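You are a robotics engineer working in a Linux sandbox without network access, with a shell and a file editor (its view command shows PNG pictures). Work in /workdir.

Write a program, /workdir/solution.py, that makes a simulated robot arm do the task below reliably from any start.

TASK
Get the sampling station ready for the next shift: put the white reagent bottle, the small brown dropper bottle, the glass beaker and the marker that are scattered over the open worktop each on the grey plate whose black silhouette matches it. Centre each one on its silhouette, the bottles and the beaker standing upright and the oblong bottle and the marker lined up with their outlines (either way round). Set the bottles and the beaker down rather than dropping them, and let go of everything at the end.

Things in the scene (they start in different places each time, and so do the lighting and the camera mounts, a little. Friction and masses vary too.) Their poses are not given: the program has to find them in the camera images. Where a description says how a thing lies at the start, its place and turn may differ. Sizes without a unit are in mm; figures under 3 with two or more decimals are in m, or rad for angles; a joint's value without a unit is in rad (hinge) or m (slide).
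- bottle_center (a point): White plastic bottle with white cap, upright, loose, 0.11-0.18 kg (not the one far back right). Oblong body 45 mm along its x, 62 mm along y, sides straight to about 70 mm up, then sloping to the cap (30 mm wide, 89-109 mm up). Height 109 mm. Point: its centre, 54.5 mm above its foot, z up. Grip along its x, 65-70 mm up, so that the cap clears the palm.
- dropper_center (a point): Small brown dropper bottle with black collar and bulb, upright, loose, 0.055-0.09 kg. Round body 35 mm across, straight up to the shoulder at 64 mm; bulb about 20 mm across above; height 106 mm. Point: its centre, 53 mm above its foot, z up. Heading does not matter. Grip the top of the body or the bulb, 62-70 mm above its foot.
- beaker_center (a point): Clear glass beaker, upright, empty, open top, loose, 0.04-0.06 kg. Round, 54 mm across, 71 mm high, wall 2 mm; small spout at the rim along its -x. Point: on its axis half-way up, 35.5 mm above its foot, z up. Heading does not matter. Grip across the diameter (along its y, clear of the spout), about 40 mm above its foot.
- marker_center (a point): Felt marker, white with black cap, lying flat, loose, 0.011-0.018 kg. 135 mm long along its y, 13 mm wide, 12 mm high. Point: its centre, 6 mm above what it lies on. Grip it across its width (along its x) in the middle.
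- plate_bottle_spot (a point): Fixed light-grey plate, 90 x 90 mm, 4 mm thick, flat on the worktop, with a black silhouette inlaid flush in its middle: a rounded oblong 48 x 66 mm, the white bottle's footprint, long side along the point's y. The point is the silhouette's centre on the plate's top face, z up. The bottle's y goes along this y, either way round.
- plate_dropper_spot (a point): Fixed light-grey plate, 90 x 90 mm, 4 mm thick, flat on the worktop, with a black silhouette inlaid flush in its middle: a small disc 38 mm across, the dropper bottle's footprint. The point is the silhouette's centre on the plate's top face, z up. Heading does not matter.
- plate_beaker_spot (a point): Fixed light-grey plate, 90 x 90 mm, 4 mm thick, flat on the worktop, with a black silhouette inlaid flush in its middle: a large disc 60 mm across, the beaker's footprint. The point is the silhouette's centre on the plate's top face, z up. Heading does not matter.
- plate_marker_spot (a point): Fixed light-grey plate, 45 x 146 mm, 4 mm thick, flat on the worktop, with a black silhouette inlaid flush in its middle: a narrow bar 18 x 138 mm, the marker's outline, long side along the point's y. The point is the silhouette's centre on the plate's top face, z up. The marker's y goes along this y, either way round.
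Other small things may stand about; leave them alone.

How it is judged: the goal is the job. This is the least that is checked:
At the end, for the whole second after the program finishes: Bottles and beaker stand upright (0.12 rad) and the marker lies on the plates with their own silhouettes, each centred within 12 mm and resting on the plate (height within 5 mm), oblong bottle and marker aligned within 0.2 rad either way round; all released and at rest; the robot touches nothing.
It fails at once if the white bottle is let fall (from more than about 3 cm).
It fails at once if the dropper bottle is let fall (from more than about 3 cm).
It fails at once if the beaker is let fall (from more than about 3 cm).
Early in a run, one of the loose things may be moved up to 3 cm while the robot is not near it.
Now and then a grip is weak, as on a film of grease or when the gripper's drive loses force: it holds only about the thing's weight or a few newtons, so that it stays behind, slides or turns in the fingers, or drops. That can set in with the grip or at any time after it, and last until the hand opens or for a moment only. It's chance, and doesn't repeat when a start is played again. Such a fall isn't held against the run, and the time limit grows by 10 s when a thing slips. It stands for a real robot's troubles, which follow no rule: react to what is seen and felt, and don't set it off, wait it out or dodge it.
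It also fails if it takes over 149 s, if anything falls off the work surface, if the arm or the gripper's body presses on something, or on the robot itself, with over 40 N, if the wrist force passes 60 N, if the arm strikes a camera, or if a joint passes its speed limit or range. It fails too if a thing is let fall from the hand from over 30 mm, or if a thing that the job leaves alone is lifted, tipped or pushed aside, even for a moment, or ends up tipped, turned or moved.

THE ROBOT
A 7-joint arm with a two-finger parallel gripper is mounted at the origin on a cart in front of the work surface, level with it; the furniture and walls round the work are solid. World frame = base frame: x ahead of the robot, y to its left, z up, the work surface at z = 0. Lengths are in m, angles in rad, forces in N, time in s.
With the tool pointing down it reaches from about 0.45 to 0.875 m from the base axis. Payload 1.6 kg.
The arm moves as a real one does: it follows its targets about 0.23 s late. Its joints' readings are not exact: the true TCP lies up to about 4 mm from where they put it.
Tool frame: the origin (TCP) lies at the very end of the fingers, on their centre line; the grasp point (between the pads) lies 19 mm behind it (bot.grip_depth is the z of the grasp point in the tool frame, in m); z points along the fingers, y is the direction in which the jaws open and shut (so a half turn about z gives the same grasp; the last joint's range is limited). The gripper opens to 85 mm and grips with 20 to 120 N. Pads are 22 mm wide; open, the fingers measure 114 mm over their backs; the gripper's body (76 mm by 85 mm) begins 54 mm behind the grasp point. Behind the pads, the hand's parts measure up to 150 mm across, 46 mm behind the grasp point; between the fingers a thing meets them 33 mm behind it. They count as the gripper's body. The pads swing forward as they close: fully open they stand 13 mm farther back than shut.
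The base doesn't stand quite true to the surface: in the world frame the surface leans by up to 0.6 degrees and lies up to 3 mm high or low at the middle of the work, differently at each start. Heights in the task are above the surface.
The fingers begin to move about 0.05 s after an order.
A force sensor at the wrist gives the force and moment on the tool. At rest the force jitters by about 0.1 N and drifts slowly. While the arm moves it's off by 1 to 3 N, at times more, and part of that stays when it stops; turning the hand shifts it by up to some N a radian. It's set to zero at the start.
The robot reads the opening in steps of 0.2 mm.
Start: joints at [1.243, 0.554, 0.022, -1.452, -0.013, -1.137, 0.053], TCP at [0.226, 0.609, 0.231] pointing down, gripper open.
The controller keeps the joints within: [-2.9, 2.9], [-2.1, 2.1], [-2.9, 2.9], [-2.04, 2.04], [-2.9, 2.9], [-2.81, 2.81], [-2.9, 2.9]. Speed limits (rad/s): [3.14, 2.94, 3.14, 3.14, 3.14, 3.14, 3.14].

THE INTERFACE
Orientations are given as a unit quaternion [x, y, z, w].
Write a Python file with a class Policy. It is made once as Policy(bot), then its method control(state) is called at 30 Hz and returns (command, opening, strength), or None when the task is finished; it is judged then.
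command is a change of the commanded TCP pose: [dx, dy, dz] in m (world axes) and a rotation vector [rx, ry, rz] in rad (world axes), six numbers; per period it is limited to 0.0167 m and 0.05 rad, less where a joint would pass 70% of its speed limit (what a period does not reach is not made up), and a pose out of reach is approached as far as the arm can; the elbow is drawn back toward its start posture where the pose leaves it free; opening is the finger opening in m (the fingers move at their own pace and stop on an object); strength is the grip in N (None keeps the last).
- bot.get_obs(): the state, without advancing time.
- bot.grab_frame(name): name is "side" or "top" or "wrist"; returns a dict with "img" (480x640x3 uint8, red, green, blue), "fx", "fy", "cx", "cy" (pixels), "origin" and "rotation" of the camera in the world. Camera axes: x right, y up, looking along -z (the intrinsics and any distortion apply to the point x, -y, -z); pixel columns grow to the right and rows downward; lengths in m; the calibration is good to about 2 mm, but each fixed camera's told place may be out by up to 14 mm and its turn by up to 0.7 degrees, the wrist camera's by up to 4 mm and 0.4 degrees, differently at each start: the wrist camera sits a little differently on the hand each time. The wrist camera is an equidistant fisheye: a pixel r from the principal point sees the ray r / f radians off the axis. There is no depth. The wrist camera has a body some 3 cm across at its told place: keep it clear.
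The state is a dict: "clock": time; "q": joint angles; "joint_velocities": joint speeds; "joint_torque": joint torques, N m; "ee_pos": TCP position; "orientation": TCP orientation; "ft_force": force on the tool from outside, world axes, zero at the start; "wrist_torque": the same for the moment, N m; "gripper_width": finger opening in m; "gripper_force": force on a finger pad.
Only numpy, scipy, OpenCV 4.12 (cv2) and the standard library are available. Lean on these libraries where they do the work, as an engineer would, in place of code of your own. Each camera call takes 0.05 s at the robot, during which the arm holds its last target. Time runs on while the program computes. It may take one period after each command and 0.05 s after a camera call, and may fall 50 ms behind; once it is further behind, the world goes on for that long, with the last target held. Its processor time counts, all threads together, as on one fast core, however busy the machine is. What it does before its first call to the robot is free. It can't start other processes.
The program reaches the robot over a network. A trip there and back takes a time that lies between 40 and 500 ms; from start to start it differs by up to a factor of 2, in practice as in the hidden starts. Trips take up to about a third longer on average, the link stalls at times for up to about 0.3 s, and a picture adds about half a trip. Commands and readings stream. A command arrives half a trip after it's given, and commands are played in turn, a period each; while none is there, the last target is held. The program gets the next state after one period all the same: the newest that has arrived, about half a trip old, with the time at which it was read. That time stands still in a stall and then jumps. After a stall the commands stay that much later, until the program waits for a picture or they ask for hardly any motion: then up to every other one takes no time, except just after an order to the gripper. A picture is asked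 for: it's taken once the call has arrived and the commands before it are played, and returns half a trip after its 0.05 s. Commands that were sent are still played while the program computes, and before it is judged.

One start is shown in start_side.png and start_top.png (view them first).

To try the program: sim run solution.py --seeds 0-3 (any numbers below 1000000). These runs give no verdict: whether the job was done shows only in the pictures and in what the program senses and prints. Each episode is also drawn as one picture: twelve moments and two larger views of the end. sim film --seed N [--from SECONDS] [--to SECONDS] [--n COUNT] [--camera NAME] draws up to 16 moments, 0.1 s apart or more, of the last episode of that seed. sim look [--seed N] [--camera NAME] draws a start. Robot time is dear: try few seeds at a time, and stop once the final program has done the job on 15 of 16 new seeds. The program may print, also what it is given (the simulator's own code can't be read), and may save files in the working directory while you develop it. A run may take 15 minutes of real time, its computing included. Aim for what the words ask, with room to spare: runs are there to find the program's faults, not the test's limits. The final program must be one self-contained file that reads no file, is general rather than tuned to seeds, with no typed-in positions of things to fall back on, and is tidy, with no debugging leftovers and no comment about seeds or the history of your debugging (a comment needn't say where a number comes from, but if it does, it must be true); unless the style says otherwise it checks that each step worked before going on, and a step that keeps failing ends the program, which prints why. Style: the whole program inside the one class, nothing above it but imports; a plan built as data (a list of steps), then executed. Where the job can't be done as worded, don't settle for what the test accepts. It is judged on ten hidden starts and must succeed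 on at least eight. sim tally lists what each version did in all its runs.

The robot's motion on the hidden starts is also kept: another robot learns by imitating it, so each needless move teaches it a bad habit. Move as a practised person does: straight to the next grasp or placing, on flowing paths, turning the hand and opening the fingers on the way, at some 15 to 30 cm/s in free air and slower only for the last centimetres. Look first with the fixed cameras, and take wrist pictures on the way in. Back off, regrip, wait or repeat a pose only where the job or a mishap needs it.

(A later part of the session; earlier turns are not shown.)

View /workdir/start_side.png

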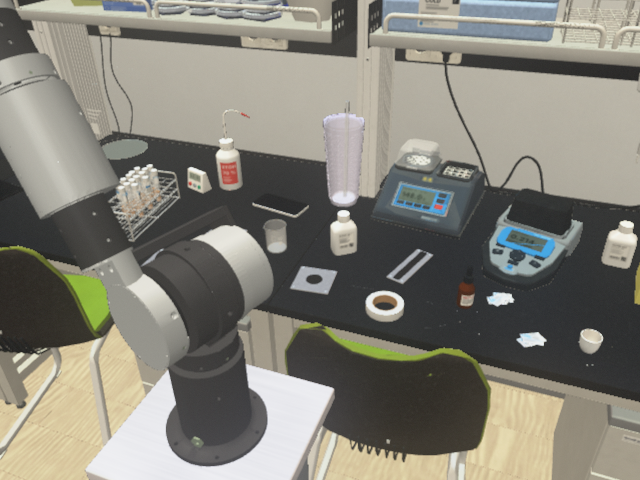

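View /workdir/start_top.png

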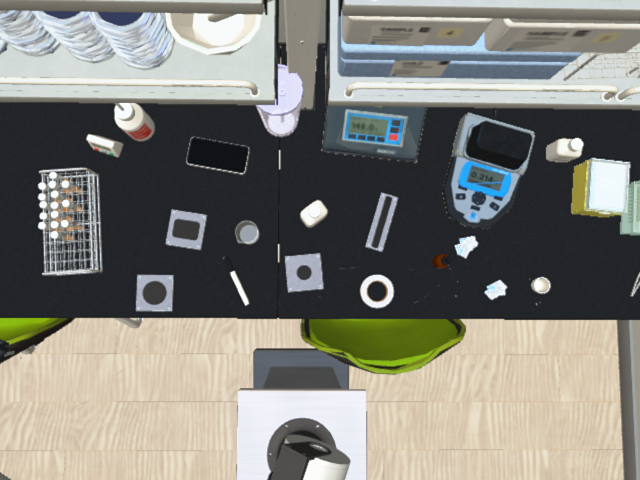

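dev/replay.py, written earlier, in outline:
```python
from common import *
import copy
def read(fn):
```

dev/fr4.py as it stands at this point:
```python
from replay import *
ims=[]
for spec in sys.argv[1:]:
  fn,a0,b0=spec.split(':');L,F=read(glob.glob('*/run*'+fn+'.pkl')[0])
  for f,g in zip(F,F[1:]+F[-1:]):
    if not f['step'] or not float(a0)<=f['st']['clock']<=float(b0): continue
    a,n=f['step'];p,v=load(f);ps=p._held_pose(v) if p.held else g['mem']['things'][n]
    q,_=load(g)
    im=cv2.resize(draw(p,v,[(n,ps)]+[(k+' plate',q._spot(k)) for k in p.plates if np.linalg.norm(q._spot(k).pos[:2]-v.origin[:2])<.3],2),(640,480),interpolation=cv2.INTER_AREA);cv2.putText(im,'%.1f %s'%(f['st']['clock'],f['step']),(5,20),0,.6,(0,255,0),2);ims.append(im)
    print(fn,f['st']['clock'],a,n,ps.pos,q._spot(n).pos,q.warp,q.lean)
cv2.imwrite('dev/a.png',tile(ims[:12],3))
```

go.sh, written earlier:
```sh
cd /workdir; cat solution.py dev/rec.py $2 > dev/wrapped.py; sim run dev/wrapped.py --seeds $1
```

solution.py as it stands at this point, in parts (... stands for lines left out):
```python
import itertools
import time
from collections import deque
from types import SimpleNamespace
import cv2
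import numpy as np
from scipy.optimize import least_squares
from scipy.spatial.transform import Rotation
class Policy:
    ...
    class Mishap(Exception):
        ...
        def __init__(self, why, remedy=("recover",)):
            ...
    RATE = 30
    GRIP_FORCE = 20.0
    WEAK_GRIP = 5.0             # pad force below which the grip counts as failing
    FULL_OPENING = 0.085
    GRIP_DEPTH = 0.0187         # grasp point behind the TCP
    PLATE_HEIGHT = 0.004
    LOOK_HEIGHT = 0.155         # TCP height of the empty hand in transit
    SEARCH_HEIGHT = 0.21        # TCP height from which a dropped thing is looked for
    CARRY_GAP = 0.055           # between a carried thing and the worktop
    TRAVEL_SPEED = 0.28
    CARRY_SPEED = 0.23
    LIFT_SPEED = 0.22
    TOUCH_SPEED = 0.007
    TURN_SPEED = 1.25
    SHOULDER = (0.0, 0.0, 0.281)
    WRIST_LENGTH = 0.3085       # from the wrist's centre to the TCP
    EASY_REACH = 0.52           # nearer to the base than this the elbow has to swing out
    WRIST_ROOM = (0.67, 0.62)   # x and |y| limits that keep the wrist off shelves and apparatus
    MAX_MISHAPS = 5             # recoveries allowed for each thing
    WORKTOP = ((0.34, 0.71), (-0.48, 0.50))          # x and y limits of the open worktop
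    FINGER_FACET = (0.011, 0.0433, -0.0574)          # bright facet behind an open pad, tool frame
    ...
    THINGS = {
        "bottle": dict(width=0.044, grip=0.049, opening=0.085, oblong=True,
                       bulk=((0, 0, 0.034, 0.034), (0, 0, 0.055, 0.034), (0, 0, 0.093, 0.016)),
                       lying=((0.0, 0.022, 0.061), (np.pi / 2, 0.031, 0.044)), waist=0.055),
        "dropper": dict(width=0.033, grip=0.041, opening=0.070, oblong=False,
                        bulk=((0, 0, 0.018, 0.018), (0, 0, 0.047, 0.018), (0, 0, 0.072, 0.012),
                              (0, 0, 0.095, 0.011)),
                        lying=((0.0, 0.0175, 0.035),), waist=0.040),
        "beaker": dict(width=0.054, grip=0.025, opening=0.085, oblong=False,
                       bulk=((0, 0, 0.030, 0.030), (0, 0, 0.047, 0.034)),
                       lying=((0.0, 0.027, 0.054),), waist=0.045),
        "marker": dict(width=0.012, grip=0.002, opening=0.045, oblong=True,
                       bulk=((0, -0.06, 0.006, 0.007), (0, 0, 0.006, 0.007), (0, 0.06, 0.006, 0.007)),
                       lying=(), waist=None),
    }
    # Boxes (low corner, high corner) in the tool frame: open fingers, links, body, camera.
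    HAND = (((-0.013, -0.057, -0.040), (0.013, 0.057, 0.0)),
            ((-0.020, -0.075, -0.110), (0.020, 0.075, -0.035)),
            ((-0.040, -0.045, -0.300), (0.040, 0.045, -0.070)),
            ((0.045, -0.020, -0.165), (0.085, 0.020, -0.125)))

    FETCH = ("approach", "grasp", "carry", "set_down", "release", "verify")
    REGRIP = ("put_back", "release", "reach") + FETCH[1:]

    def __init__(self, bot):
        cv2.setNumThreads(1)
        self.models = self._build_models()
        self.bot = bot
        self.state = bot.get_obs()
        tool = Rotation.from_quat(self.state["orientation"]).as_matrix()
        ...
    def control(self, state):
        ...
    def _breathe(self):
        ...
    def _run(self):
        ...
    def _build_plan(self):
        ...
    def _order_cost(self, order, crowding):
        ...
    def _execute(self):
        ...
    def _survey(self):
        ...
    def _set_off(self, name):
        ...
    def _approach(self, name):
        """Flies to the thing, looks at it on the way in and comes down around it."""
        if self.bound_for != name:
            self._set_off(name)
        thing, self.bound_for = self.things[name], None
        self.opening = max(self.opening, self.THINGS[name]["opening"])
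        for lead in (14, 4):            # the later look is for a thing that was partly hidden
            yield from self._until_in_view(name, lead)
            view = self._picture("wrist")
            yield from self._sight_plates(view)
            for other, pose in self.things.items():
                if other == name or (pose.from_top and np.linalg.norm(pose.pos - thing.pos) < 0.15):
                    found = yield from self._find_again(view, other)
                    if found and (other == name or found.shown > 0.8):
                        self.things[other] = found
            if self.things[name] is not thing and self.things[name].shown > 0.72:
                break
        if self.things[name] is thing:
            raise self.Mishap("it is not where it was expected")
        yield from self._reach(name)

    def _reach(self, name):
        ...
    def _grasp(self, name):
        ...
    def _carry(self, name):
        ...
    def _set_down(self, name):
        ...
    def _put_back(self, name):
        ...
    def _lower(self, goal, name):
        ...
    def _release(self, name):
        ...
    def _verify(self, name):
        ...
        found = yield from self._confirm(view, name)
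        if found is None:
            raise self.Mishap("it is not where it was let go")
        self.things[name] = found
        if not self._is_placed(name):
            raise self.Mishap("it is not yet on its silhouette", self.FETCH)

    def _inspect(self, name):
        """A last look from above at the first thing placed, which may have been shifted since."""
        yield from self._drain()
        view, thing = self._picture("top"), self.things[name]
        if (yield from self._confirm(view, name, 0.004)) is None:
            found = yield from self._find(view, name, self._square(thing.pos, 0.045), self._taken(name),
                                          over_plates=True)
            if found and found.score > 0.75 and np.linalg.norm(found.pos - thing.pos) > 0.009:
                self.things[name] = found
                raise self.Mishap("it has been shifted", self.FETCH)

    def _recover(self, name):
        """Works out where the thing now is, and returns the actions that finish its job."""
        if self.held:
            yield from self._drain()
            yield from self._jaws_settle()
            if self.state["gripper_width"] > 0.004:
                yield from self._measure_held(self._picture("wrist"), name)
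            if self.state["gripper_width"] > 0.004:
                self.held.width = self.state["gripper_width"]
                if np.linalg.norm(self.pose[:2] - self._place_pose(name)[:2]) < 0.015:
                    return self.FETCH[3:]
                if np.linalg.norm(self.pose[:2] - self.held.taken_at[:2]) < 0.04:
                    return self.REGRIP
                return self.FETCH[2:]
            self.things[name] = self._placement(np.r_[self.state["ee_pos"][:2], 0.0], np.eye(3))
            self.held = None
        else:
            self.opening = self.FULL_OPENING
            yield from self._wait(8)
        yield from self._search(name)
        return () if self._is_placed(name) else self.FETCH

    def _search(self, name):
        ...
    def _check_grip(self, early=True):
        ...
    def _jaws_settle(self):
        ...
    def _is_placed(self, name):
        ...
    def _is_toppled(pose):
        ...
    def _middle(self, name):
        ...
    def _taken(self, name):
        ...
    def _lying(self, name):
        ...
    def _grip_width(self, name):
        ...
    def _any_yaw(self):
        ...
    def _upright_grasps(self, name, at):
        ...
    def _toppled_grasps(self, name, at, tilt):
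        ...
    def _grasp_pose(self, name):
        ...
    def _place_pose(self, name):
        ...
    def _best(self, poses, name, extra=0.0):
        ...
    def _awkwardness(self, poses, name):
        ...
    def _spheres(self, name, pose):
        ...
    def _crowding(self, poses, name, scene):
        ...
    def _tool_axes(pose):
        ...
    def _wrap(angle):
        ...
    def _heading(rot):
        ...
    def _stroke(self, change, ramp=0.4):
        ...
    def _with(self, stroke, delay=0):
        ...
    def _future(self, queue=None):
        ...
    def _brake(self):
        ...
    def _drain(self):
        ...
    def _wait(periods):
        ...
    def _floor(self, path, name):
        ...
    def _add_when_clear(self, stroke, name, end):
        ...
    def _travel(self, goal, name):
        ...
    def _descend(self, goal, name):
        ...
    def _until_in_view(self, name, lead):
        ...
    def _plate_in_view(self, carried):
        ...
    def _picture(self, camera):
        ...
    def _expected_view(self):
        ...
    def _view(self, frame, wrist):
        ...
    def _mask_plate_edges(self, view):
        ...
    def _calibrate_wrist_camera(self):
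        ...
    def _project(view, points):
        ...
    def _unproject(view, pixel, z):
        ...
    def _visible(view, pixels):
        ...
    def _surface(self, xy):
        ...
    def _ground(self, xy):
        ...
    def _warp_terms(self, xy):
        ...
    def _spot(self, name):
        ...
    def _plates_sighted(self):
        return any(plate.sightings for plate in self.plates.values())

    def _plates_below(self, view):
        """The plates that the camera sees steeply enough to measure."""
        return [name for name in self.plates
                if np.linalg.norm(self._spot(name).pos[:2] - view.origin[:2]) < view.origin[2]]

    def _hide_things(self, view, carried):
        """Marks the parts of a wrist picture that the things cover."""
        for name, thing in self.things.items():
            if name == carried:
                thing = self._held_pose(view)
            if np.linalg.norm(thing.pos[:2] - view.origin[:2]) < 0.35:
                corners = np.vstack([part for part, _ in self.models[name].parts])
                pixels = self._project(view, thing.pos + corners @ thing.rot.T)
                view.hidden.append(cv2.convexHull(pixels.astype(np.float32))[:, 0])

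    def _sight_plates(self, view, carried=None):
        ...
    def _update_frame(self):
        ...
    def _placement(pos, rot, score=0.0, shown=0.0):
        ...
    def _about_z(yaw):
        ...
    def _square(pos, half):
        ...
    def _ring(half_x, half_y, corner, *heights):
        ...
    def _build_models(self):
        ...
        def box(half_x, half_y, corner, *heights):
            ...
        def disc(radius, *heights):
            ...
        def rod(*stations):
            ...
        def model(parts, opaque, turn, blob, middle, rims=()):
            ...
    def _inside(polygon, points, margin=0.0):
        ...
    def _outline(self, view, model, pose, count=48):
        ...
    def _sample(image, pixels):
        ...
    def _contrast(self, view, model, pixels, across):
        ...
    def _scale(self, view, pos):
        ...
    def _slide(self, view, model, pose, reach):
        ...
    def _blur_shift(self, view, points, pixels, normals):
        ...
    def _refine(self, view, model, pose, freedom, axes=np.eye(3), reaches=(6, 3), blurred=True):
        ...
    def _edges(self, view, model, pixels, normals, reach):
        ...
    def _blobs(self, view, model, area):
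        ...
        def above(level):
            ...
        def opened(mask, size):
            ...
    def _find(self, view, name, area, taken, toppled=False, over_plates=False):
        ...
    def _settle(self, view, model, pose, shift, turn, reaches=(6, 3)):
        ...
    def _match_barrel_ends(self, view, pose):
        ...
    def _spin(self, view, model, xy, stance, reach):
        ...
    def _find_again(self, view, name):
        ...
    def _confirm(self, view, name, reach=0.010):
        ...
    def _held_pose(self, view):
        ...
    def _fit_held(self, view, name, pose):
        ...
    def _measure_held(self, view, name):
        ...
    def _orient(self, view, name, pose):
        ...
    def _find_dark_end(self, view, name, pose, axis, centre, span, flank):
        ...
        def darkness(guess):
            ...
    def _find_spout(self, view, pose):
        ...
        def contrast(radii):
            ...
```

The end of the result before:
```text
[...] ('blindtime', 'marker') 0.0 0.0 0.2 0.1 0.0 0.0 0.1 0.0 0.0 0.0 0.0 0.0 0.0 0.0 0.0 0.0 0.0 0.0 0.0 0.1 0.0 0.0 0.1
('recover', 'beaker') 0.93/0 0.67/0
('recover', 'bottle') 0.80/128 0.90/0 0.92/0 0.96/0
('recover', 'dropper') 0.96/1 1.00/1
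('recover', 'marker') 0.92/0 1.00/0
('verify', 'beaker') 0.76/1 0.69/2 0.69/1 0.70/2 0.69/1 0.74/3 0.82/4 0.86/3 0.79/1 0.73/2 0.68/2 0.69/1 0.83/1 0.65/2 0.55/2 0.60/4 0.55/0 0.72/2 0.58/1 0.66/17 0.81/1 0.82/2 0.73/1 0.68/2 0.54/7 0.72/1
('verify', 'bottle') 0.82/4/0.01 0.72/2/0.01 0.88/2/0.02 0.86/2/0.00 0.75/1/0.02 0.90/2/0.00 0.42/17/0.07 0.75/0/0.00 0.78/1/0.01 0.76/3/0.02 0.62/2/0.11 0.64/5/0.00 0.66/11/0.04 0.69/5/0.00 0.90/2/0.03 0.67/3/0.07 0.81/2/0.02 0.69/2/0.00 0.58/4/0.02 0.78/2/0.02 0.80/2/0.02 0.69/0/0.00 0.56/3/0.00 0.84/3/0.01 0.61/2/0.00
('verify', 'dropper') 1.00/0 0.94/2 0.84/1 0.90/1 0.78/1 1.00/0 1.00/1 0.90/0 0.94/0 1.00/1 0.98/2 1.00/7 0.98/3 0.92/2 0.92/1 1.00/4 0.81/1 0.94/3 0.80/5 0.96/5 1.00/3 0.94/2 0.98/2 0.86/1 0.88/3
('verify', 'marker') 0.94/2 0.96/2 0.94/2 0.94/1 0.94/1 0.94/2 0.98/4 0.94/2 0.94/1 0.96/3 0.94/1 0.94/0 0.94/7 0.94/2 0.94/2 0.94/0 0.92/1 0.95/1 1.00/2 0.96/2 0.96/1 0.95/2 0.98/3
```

```bash
cd /workdir && cat > dev/t_h.py <<'E'
from replay import *
import collections
S=collections.defaultdict(list)
for fn in sorted(glob.glob('old/run*')+glob.glob('data/run*')):
    L,F=read(fn)
    for f,g in zip(F,F[1:]):
        if not f['step'] or f['step'][0]!='grasp' or f['step'][1]=='marker' or not g['mem']['held'] or g['cam']!='wrist': continue
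        a,n=f['step'];p,v=load(f);th=p.things[n];m=p.models[n]
        if p._is_toppled(th): continue
        v.gap=p._grip_width(n)
        seen=p._refine(v,m,p._slide(v,m,th,0.011),[.003,.003,.001,0,0,0],reaches=(7,4,3),blurred=False)
        s2=p._fit_held(v,n,seen)
        q,w=load(g);hand=q.held.taken_at;ax=q._tool_axes(hand);row=[]
        for ref in seen,s2:
            k=q._placement(w.tool_pos+w.tool_axes@(ax.T@(ref.pos-hand[:3])*[1,0,1]),w.tool_axes@q.held.rot);up=k.rot[:,2]
            G=[q._placement(k.pos-s*up,k.rot) for s in np.arange(0,.066,.003)];G.sort(key=lambda x:-q._slide(w,m,x,0).score)
            u,*mv=[q._fit_held(w,n,x) for x in [k]+G[:2]];b=max(mv,key=lambda x:x.score);b=b if b.score>u.score+.1 else u
            row.append('%.1f%s'%(1e3*(k.pos-b.pos)@up,'' if b is u else 'm'))
        S[n].append('/'.join(row)+('(%s)'%fn[-10:-4] if abs(float(row[0].strip('m')))>3 else ''))
for n in S: print(n,*S[n])
E
python dev/t_h.py
```

```text
dropper 4.4/4.5(077726) 1.4/1.2 -2.2/-2.1 1.1/1.4 -1.9/-1.6 -0.9/-0.5 -1.2/-1.4 2.8/2.1 -0.5/-0.7 3.4/3.5(748574) 0.8/0.3 -1.7/-1.5 2.4/2.1 -3.8/-3.5(824167)
beaker 0.4/0.5 0.1/0.2 0.4/0.4 0.1/0.2 -0.9/-0.8 1.0/0.9 -0.2/-0.1 0.5/0.5 0.3/0.4 0.4/0.5 -0.7/-0.7 0.3/0.3 0.0/0.1 5.0/5.1(766779) -0.1/-0.0 2.6/4.5 -1.6/-1.6 -0.7/-0.6
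bottle 0.2/0.2 0.1/0.4 8.4m/2.6(970805) 1.5/1.5 0.7/0.6 0.3/0.2 1.1/1.1 4.9/4.8(323362) 0.8/-0.9 -0.4/-0.4 0.3/0.2 0.8/1.0 0.3/0.3 -0.1/-0.1 2.6/2.6
```

```bash
cd /workdir && cat dev/topple.py
```

```text


class Policy(Policy):
    """Test rig: after the first grasp of each tall thing, lay it over, then let the program cope."""
    def _build_plan(s):
        s.done=set();s.rng=np.random.default_rng(int(abs(s.things['bottle'].pos[1])*1e4))
        plan=super()._build_plan();out=[]
        for a,n in plan:
            if n=='marker': continue
            out.append((a,n))
            if a=='grasp': out.append(('tip',n))
        return out
    def _tip(s,name):
        s.step=('tip',name)
        base=s.held.taken_at.copy();foot=s.things[name].pos.copy()
        half={'bottle':.027,'dropper':.0175,'beaker':.026}[name];ang={'bottle':.75,'dropper':.7,'beaker':.95}[name]
        best=None
        for sg in(1,-1):
            q=base.copy();q[4]=sg*ang;d=sg*np.array([np.cos(q[3]),np.sin(q[3]),0])
            q[:3]=foot+[0,0,half*np.sin(ang)+.004]-s._tool_axes(q)@s.held.pos-d*.02
            c=s._awkwardness(q[None],name)[0]
            if best is None or c<best[0]: best=(c,q)
        print('   tip cost',round(best[0],1),best[1].round(2))
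        if best[0]>25: return
        q=best[1]
        s.queue=s._with(s._stroke([0,0,.03,0,0]));yield from s._drain()
        s.queue=s._with(s._stroke(q+[0,0,.01,0,0]-s.pose));yield from s._drain()
        s.queue=s._with(s._stroke([0,0,-.01,0,0]));yield from s._drain();yield from s._wait(12)
        s.opening=.085;yield from s._wait(15);s.held=None
        raise s.Mishap('tipped on purpose')
```

```bash
cd /workdir && mv data/run* old/; cat dev/topple.py > dev/lay.py; cat >> dev/lay.py <<'E'

class Policy(Policy):
    """Rig: no slanted grasp until a toppled thing has been laid down once; first thing shifted unseen."""
    laid=();shifted=False
    def _build_plan(s):
        plan=super()._build_plan();first=plan[0][1]
        return [x for x in plan if x!=('tip',first) and x[0]!='inspect']+[('inspect',first)]
    def _grasp_pose(s,name):
        if s._is_toppled(s.things[name]) and name not in s.laid:
            return s._best(s._toppled_grasps(name,s.things[name],0.0),name)
        return super()._grasp_pose(name)
    def _place_pose(s,name):
        if s._is_toppled(s.things[name]) and name not in s.laid: s.laid+=(name,)
        return super()._place_pose(name)+[0,.014*(not s.shifted),0,0,0]
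    def _is_placed(s,name):
        if not s.shifted:
            s.shifted=True;s.things[name].pos[:2]=s._spot(name).pos[:2]
        return super()._is_placed(name)
E
bash dev/go.sh 23 dev/lay.py
```

```text
seed 23: ran (59.38 s, 0.68 s of it while the program computed)
  peaks (forces smoothed over 0.04 s; joint_speed as a share of its limit): {'wrist_N': 19.0, 'joint_speed': 0.65}
  printed:
       3.9 grasp beaker w 53.8 F 19 score 0.83 r 0.523
       8.6 set_down beaker dz 0.8 sightings 0 r 0.508
       9.6 verify beaker off [0. 0. 0.] score 0.52
       12.1 grasp dropper w 32.0 F 19 score 1.00 r 0.418
       tip cost 0.2 [0.42 0.03 0.05 1.22 0.7 ]
    15.4 s, tip dropper: tipped on purpose
       -> ('approach', 'grasp', 'carry', 'set_down', 'release', 'verify')
       20.1 grasp dropper w 33.0 F 20 score 0.90 r 0.441
    20.4 s, carry dropper: the grip is weak
       -> ('put_back', 'release', 'reach', 'grasp', 'carry', 'set_down', 'release', 'verify')
       24.4 grasp dropper w 32.7 F 22 score 0.00 r 0.442
       29.9 set_down dropper dz -1.3 sightings 4 r 0.638
       32.2 verify dropper off [-1.9 -5.4  0. ] score 0.98
       35.7 grasp bottle w 43.2 F 21 score 0.91 r 0.606
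       tip cost 0.8 [ 0.6   0.01  0.06 -0.78 -0.75]
    39.2 s, tip bottle: tipped on purpose
       -> ('approach', 'grasp', 'carry', 'set_down', 'release', 'verify')
       44.4 grasp bottle w 44.4 F 21 score 0.87 r 0.593
       47.0 set_down bottle dz 31.1 sightings 4 r 0.443
    48.1 s, verify bottle: it is not yet on its silhouette
       51.0 grasp bottle w 44.1 F 23 score 0.75 r 0.450
       55.5 set_down bottle dz 3.5 sightings 7 r 0.443
       57.8 verify bottle off [-0.3 -3.8  0. ] score 0.60
    Done: every thing is on its plate.
    data/run_1799223333687.pkl mount [ 0.  -0.9  2.3] lean [ 0.0012  0.0011 -0.0038]
seed 23 drawn, picture: /workdir/pics/film_29_23.png
1 run
```

```bash
cd /workdir && python dev/fr4.py 333687:0:10 333687:19:33 333687:55:60| cut -c1-150; cat > dev/t_i.py <<'E'
from replay import *
ims=[]
for fn in sorted(glob.glob('data/run*')+glob.glob('old/run*'),key=lambda s:s[-17:])[::-1]:
    L,F=read(fn);f=F[-1]
    if not f['step'] or f['step'][0]!='inspect': continue
    n=f['step'][1];p,v=load(f);t=p.things[n]
    c=run(p._confirm(v,n,.004));r=run(p._find(v,n,p._square(t.pos,.045),p._taken(n),over_plates=True))
    print(fn[-10:-4],n,c and '%.2f %.1f'%(c.score,1e3*np.linalg.norm(c.pos-t.pos)),'|',r and '%.2f %.1f'%(r.score,1e3*np.linalg.norm(r.pos-t.pos)))
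    u=p._project(v,t.pos[None])[0].astype(int);ims.append(draw(p,v,[(n,c or t)],4,(u[0]-40,u[1]-40,u[0]+40,u[1]+40)))
cv2.imwrite('dev/b.png',tile(ims[:15],5))
E
python dev/t_i.py
```

View /workdir/dev/a.png

View /workdir/dev/b.png

```text
333687 2.175 approach beaker [0.4088 0.3213 0.    ] [ 0.4566 -0.2342  0.004 ] [0. 0. 0. 0.] [0. 0. 0.]
333687 3.6333 grasp beaker [0.4089 0.3258 0.    ] [ 0.4566 -0.2342  0.004 ] [0. 0. 0. 0.] [0. 0. 0.]
333687 4.825 carry beaker [0.4327 0.2901 0.091 ] [ 0.4506 -0.229   0.004 ] [-0.006   0.0053  0.0002  0.0001] [0. 0. 0.]
333687 6.775 carry beaker [ 0.4932 -0.1217  0.1354] [ 0.4554 -0.2258  0.0062] [-0.0028  0.0079  0.0054 -0.0036] [ 0.0013  0.0005 -0.0038]
333687 9.6083 verify beaker [ 0.4565 -0.2255  0.0061] [ 0.4565 -0.2255  0.0061] [-0.002   0.0086  0.007  -0.0045] [ 0.0012  0.0005 -0.0038]
333687 19.9167 grasp dropper [0.4407 0.0206 0.0186] [ 0.6211 -0.1466  0.0058] [-0.0033  0.0081  0.0106 -0.0032] [ 0.001   0.0024 -0.0039]
333687 20.6917 recover dropper [0.4392 0.0195 0.0281] [ 0.6211 -0.1466  0.0058] [-0.0033  0.0081  0.0106 -0.0032] [ 0.001   0.0024 -0.0039]
333687 24.1667 grasp dropper [0.4414 0.021  0.0198] [ 0.6211 -0.1466  0.0058] [-0.0033  0.0081  0.0106 -0.0032] [ 0.001   0.0024 -0.0039]
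333687 27.8167 carry dropper [ 0.5889 -0.1213  0.1702] [ 0.6211 -0.1466  0.0059] [-0.0033  0.0083  0.0103 -0.0027] [ 0.001   0.0022 -0.0039]
333687 32.25 verify dropper [ 0.6193 -0.152   0.0059] [ 0.6211 -0.1466  0.0059] [-0.0033  0.0083  0.0103 -0.0027] [ 0.001   0.0022 -0.0039]
333687 57.8083 verify bottle [0.4203 0.1361 0.0046] [0.4206 0.1399 0.0046] [-0.0037  0.0083  0.011  -0.0027] [ 0.0012  0.0011 -0.0038]
333687 57.9167 inspect beaker [ 0.4565 -0.2255  0.0061] [ 0.4565 -0.2255  0.006 ] [-0.0037  0.0083  0.011  -0.0027] [ 0.0012  0.0011 -0.0038]
333687 beaker None | None
085236 marker 1.00 3.8 | 1.00 3.9
077726 marker 1.00 1.7 | 1.00 1.7
824167 dropper 0.89 4.2 | 0.89 4.3
820546 beaker 0.62 1.6 | 0.63 1.6
766779 bottle 0.51 3.4 | 0.56 11.5
758567 beaker None | None
748574 beaker 0.65 2.5 | 0.66 2.6
745935 dropper None | None
327269 bottle 0.51 2.7 | 0.56 12.6
323362 dropper None | None
278804 beaker 0.51 1.3 | 0.56 1.3
264636 dropper 0.69 2.2 | 0.73 2.2
261923 beaker 0.60 1.3 | 0.60 1.3
260923 beaker 0.72 1.9 | 0.70 1.9
970805 bottle 0.64 8.3 | 0.60 8.4
956983 dropper 0.94 3.0 | 0.96 3.0
734447 marker 1.00 3.7 | 1.00 3.7
721515 dropper 0.68 7.5 | 0.73 7.9
685053 marker 1.00 2.3 | 1.00 2.4
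678249 beaker 0.66 0.5 | 0.65 0.6
669837 marker 0.98 3.9 | 1.00 4.0
```

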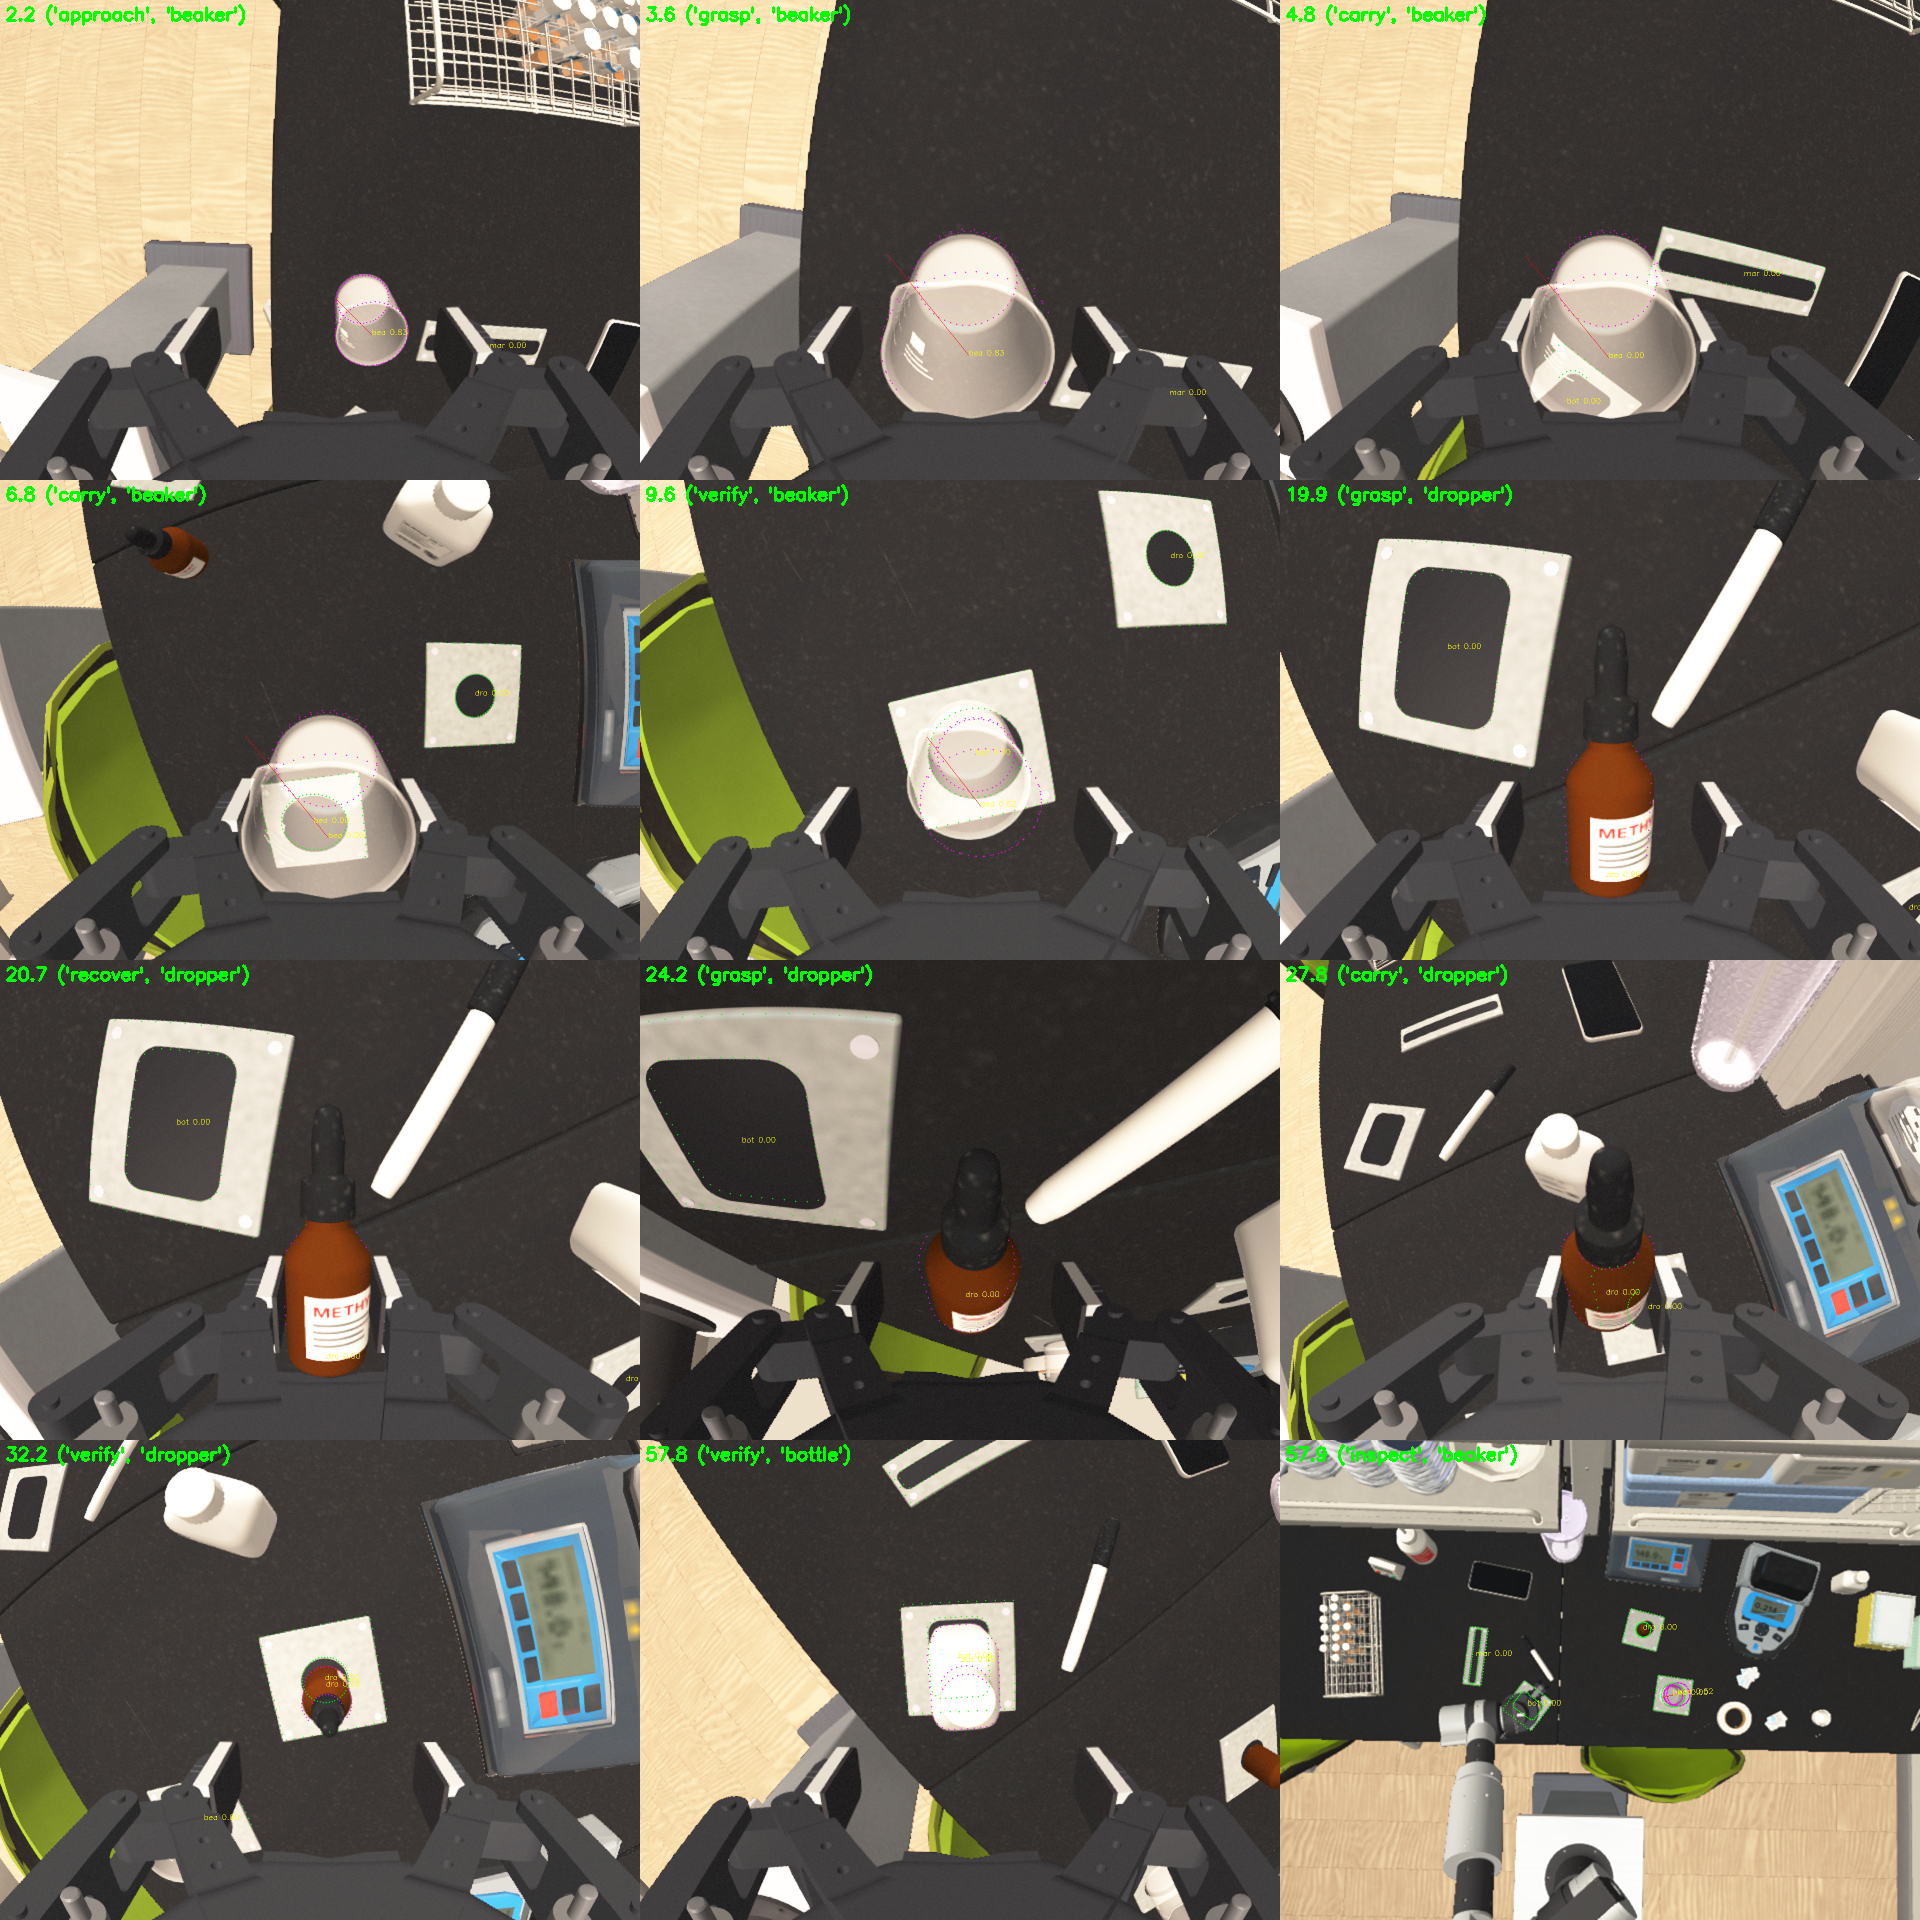

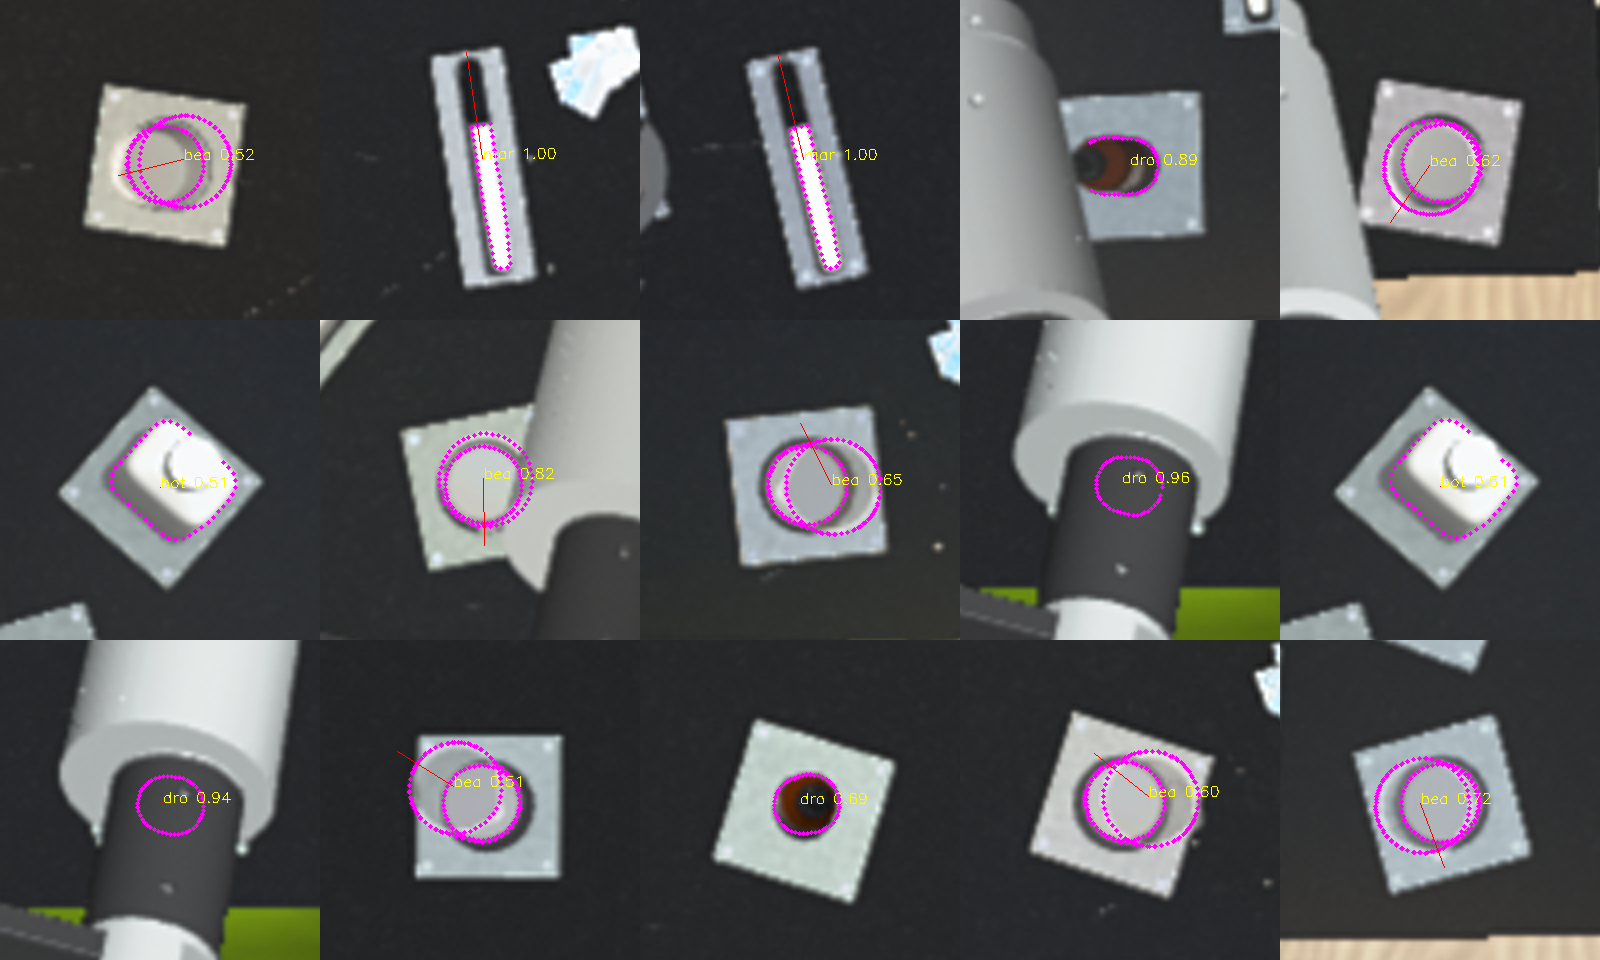

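```bash
cd /workdir && cat > dev/t_d.py <<'E'
from replay import *
for fn in sorted(glob.glob('old/run*')+glob.glob('data/run*')):
    L,F=read(fn);p,_=load(F[-1]);T0=[f for f in F if f['step']][0]['mem']['things'];out=[]
    for n,t in T0.items():
        g=[f for f in F if f['step']==('grasp',n)]
        if not g: continue
        xy=t.pos[:2]+p._warp_terms(t.pos[:2])@p.warp;d=np.linalg.norm(g[0]['mem']['things'][n].pos[:2]-xy)
        out.append('%s@%.0f %.0f%s'%(n[:3],g[0]['st']['clock'],d*1e3,' <<<' if d>.009 else ''))
    f=F[-1];s=''
    if f['step'] and f['step'][0]=='inspect':
        n=f['step'][1];p,v=load(f);t=p.things[n];c=run(p._confirm(v,n,.004));m=p.models[n]
        bl=[round(1e3*np.linalg.norm(b-t.pos[:2])) for b in p._blobs(v,m,p._square(t.pos,.045))] if n=='dropper' else ''
        p._hide_things(v,None)
        corners=np.vstack([a for a,_ in m.parts]);v.hidden=[cv2.convexHull(p._project(v,t.pos+corners@t.rot.T).astype(np.float32))[:,0]]
        r=p._refine(v,p.models[n+' plate'],p._spot(n),[.003,.003,0,0,0,0])
        s='%s plate %.2f/%.2f confirm %s %s'%(n,r.score,r.shown,c and '%.2f'%c.score,bl)
    print(fn[-10:-4],*out,s,sep=' | ')
L,F=read(glob.glob('*/run*333687.pkl')[0])
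f=[f for f in F if f['step']==('verify','beaker')][0];p,v=load(f);run(p._sight_plates(v));c=run(p._confirm(v,'beaker'));print(c.pos-p._spot('beaker').pos,c.pos-p.things['beaker'].pos,c.score)
E
python dev/t_d.py
```

```text
333687 | bot@35 4 | dro@12 1 | bea@4 3 | beaker plate 1.00/0.44 confirm None 
201138 | 
212767 | 
215103 | 
669837 | marker plate 0.98/0.43 confirm 0.98 
678249 | beaker plate 1.00/0.44 confirm 0.66 
678422 | 
685053 | marker plate 1.00/0.42 confirm 1.00 
721515 | dropper plate 1.00/0.50 confirm 0.68 [2, 154]
734447 | marker plate 1.00/0.44 confirm 1.00 
956983 | bot@25 3 | dro@5 1 | bea@32 1 | dropper plate 1.00/0.50 confirm 0.94 [2]
970805 | bot@4 3 | dro@30 25 <<< | bea@51 1 | bottle plate 1.00/0.48 confirm 0.64 
260923 | bot@12 3 | dro@20 1 | bea@4 2 | mar@28 24 <<< | beaker plate 1.00/0.45 confirm 0.72 
261923 | bot@27 1 | dro@19 8 | bea@5 5 | mar@12 19 <<< | beaker plate 1.00/0.39 confirm 0.60 
264636 | bot@37 25 <<< | dro@5 7 | bea@28 6 | mar@12 5 | dropper plate 1.00/0.50 confirm 0.69 [5]
278804 | bot@10 1 | dro@28 21 <<< | bea@3 2 | mar@17 1 | beaker plate 1.00/0.36 confirm 0.51 
323362 | bot@11 29 <<< | dro@4 13 <<< | bea@27 1 | mar@21 4 | dropper plate 0.04/0.50 confirm None []
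327269 | bot@4 1 | dro@18 25 <<< | bea@12 2 | mar@25 1 | bottle plate 1.00/0.35 confirm 0.51 
745935 | bot@11 29 <<< | dro@4 11 <<< | bea@26 2 | mar@20 4 | dropper plate 0.08/0.50 confirm None []
748574 | bot@26 2 | dro@33 2 | bea@4 6 | mar@19 1 | beaker plate 1.00/0.43 confirm 0.65 
758567 | bot@18 4 | dro@11 3 | bea@4 4 | mar@25 15 <<< | beaker plate 0.65/0.50 confirm None 
766779 | bot@4 5 | dro@21 29 <<< | bea@12 3 | mar@29 2 | bottle plate 1.00/0.36 confirm 0.51 
820546 | bot@14 3 | dro@28 23 <<< | bea@6 5 | mar@22 3 | beaker plate 0.94/0.50 confirm 0.62 
824167 | bot@10 4 | dro@4 11 <<< | bea@18 37 <<< | mar@31 7 | dropper plate 0.81/0.45 confirm 0.89 [1, 139, 156, 118]
077726 | bot@37 16 <<< | dro@17 1 | bea@25 2 | mar@4 4 | marker plate 1.00/0.43 confirm 1.00 
085236 | bot@21 2 | dro@45 3 | bea@13 3 | mar@4 4 | marker plate 1.00/0.43 confirm 1.00 
[-0.0018  0.011   0.    ] [-0.0013 -0.0031 -0.0001] 0.5208333333333334
```

```bash
cd /workdir && python - <<'E'
s=open('solution.py').read()
def rep(a,b):
    global s
    assert s.count(a)==1,a
    s=s.replace(a,b)
rep('''    FETCH = ("approach", "grasp", "carry", "set_down", "release", "verify")
    REGRIP = ("put_back", "release", "reach") + FETCH[1:]
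''','''    PLACE = ("set_down", "release", "verify")
    PICK_AND_PLACE = ("reach", "grasp", "carry") + PLACE
    FETCH = ("approach",) + PICK_AND_PLACE
    REGRIP = ("put_back", "release") + PICK_AND_PLACE
''')
rep('''"""Flies to the thing, looks at it on the way in and comes down around it."""''','''"""Flies toward the thing and looks at it on the way in."""''')
rep('''            raise self.Mishap("it is not where it was expected")
        yield from self._reach(name)
''','''            raise self.Mishap("it is not where it was expected")
''')
rep("return self.FETCH[3:]","return self.PLACE")
rep("return self.FETCH[2:]",'return ("carry",) + self.PLACE')
a=s.index('    def _inspect(');b=s.index('    def _recover(')
s=s[:a]+'''    def _inspect(self, name):
        """A last look from above at the first thing placed, which may have been shifted since.
        The hand goes back to it only if the arm hides nothing and it does not show in its place."""
        yield from self._drain()
        view, thing, model = self._picture("top"), self.things[name], self.models[name]
        found = yield from self._confirm(view, name, 0.004)
        places = [found.pos[:2]] if found else []
        if model.blob == "brown":       # its outline alone looks like its empty silhouette
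            places = self._blobs(view, model, self._square(thing.pos, 0.045))
        self._hide_things(view)
        plate = self._refine(view, self.models[f"{name} plate"], self._spot(name), [0.003, 0.003, 0, 0, 0, 0])
        if plate.score < 0.9 or any(np.linalg.norm(xy - thing.pos[:2]) < 0.01 for xy in places):
            return ()
        yield from self._approach(name)
        return () if self._is_placed(name) else self.PICK_AND_PLACE

'''+s[b:]
rep("def _hide_things(self, view, carried):","def _hide_things(self, view, carried=None):")
rep('''"""Marks the parts of a wrist picture that the things cover."""''','''"""Marks the parts of a picture that the things cover."""''')
rep("if np.linalg.norm(thing.pos[:2] - view.origin[:2]) < 0.35:","if not view.wrist or np.linalg.norm(thing.pos[:2] - view.origin[:2]) < 0.35:")
open('solution.py','w').write(s)
E
grep -n '"inspect"\|_approach\|"approach"' solution.py
```

```text
80:    FETCH = ("approach",) + PICK_AND_PLACE
139:                + [("inspect", order[0])])
169:                self.plan = [step for step in self.plan if step[1] != name or step[0] == "inspect"]
196:    def _approach(self, name):
323:        if abs(start[4]) < 0.3 and self.plan[0][0] == "approach":
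352:        yield from self._approach(name)
```

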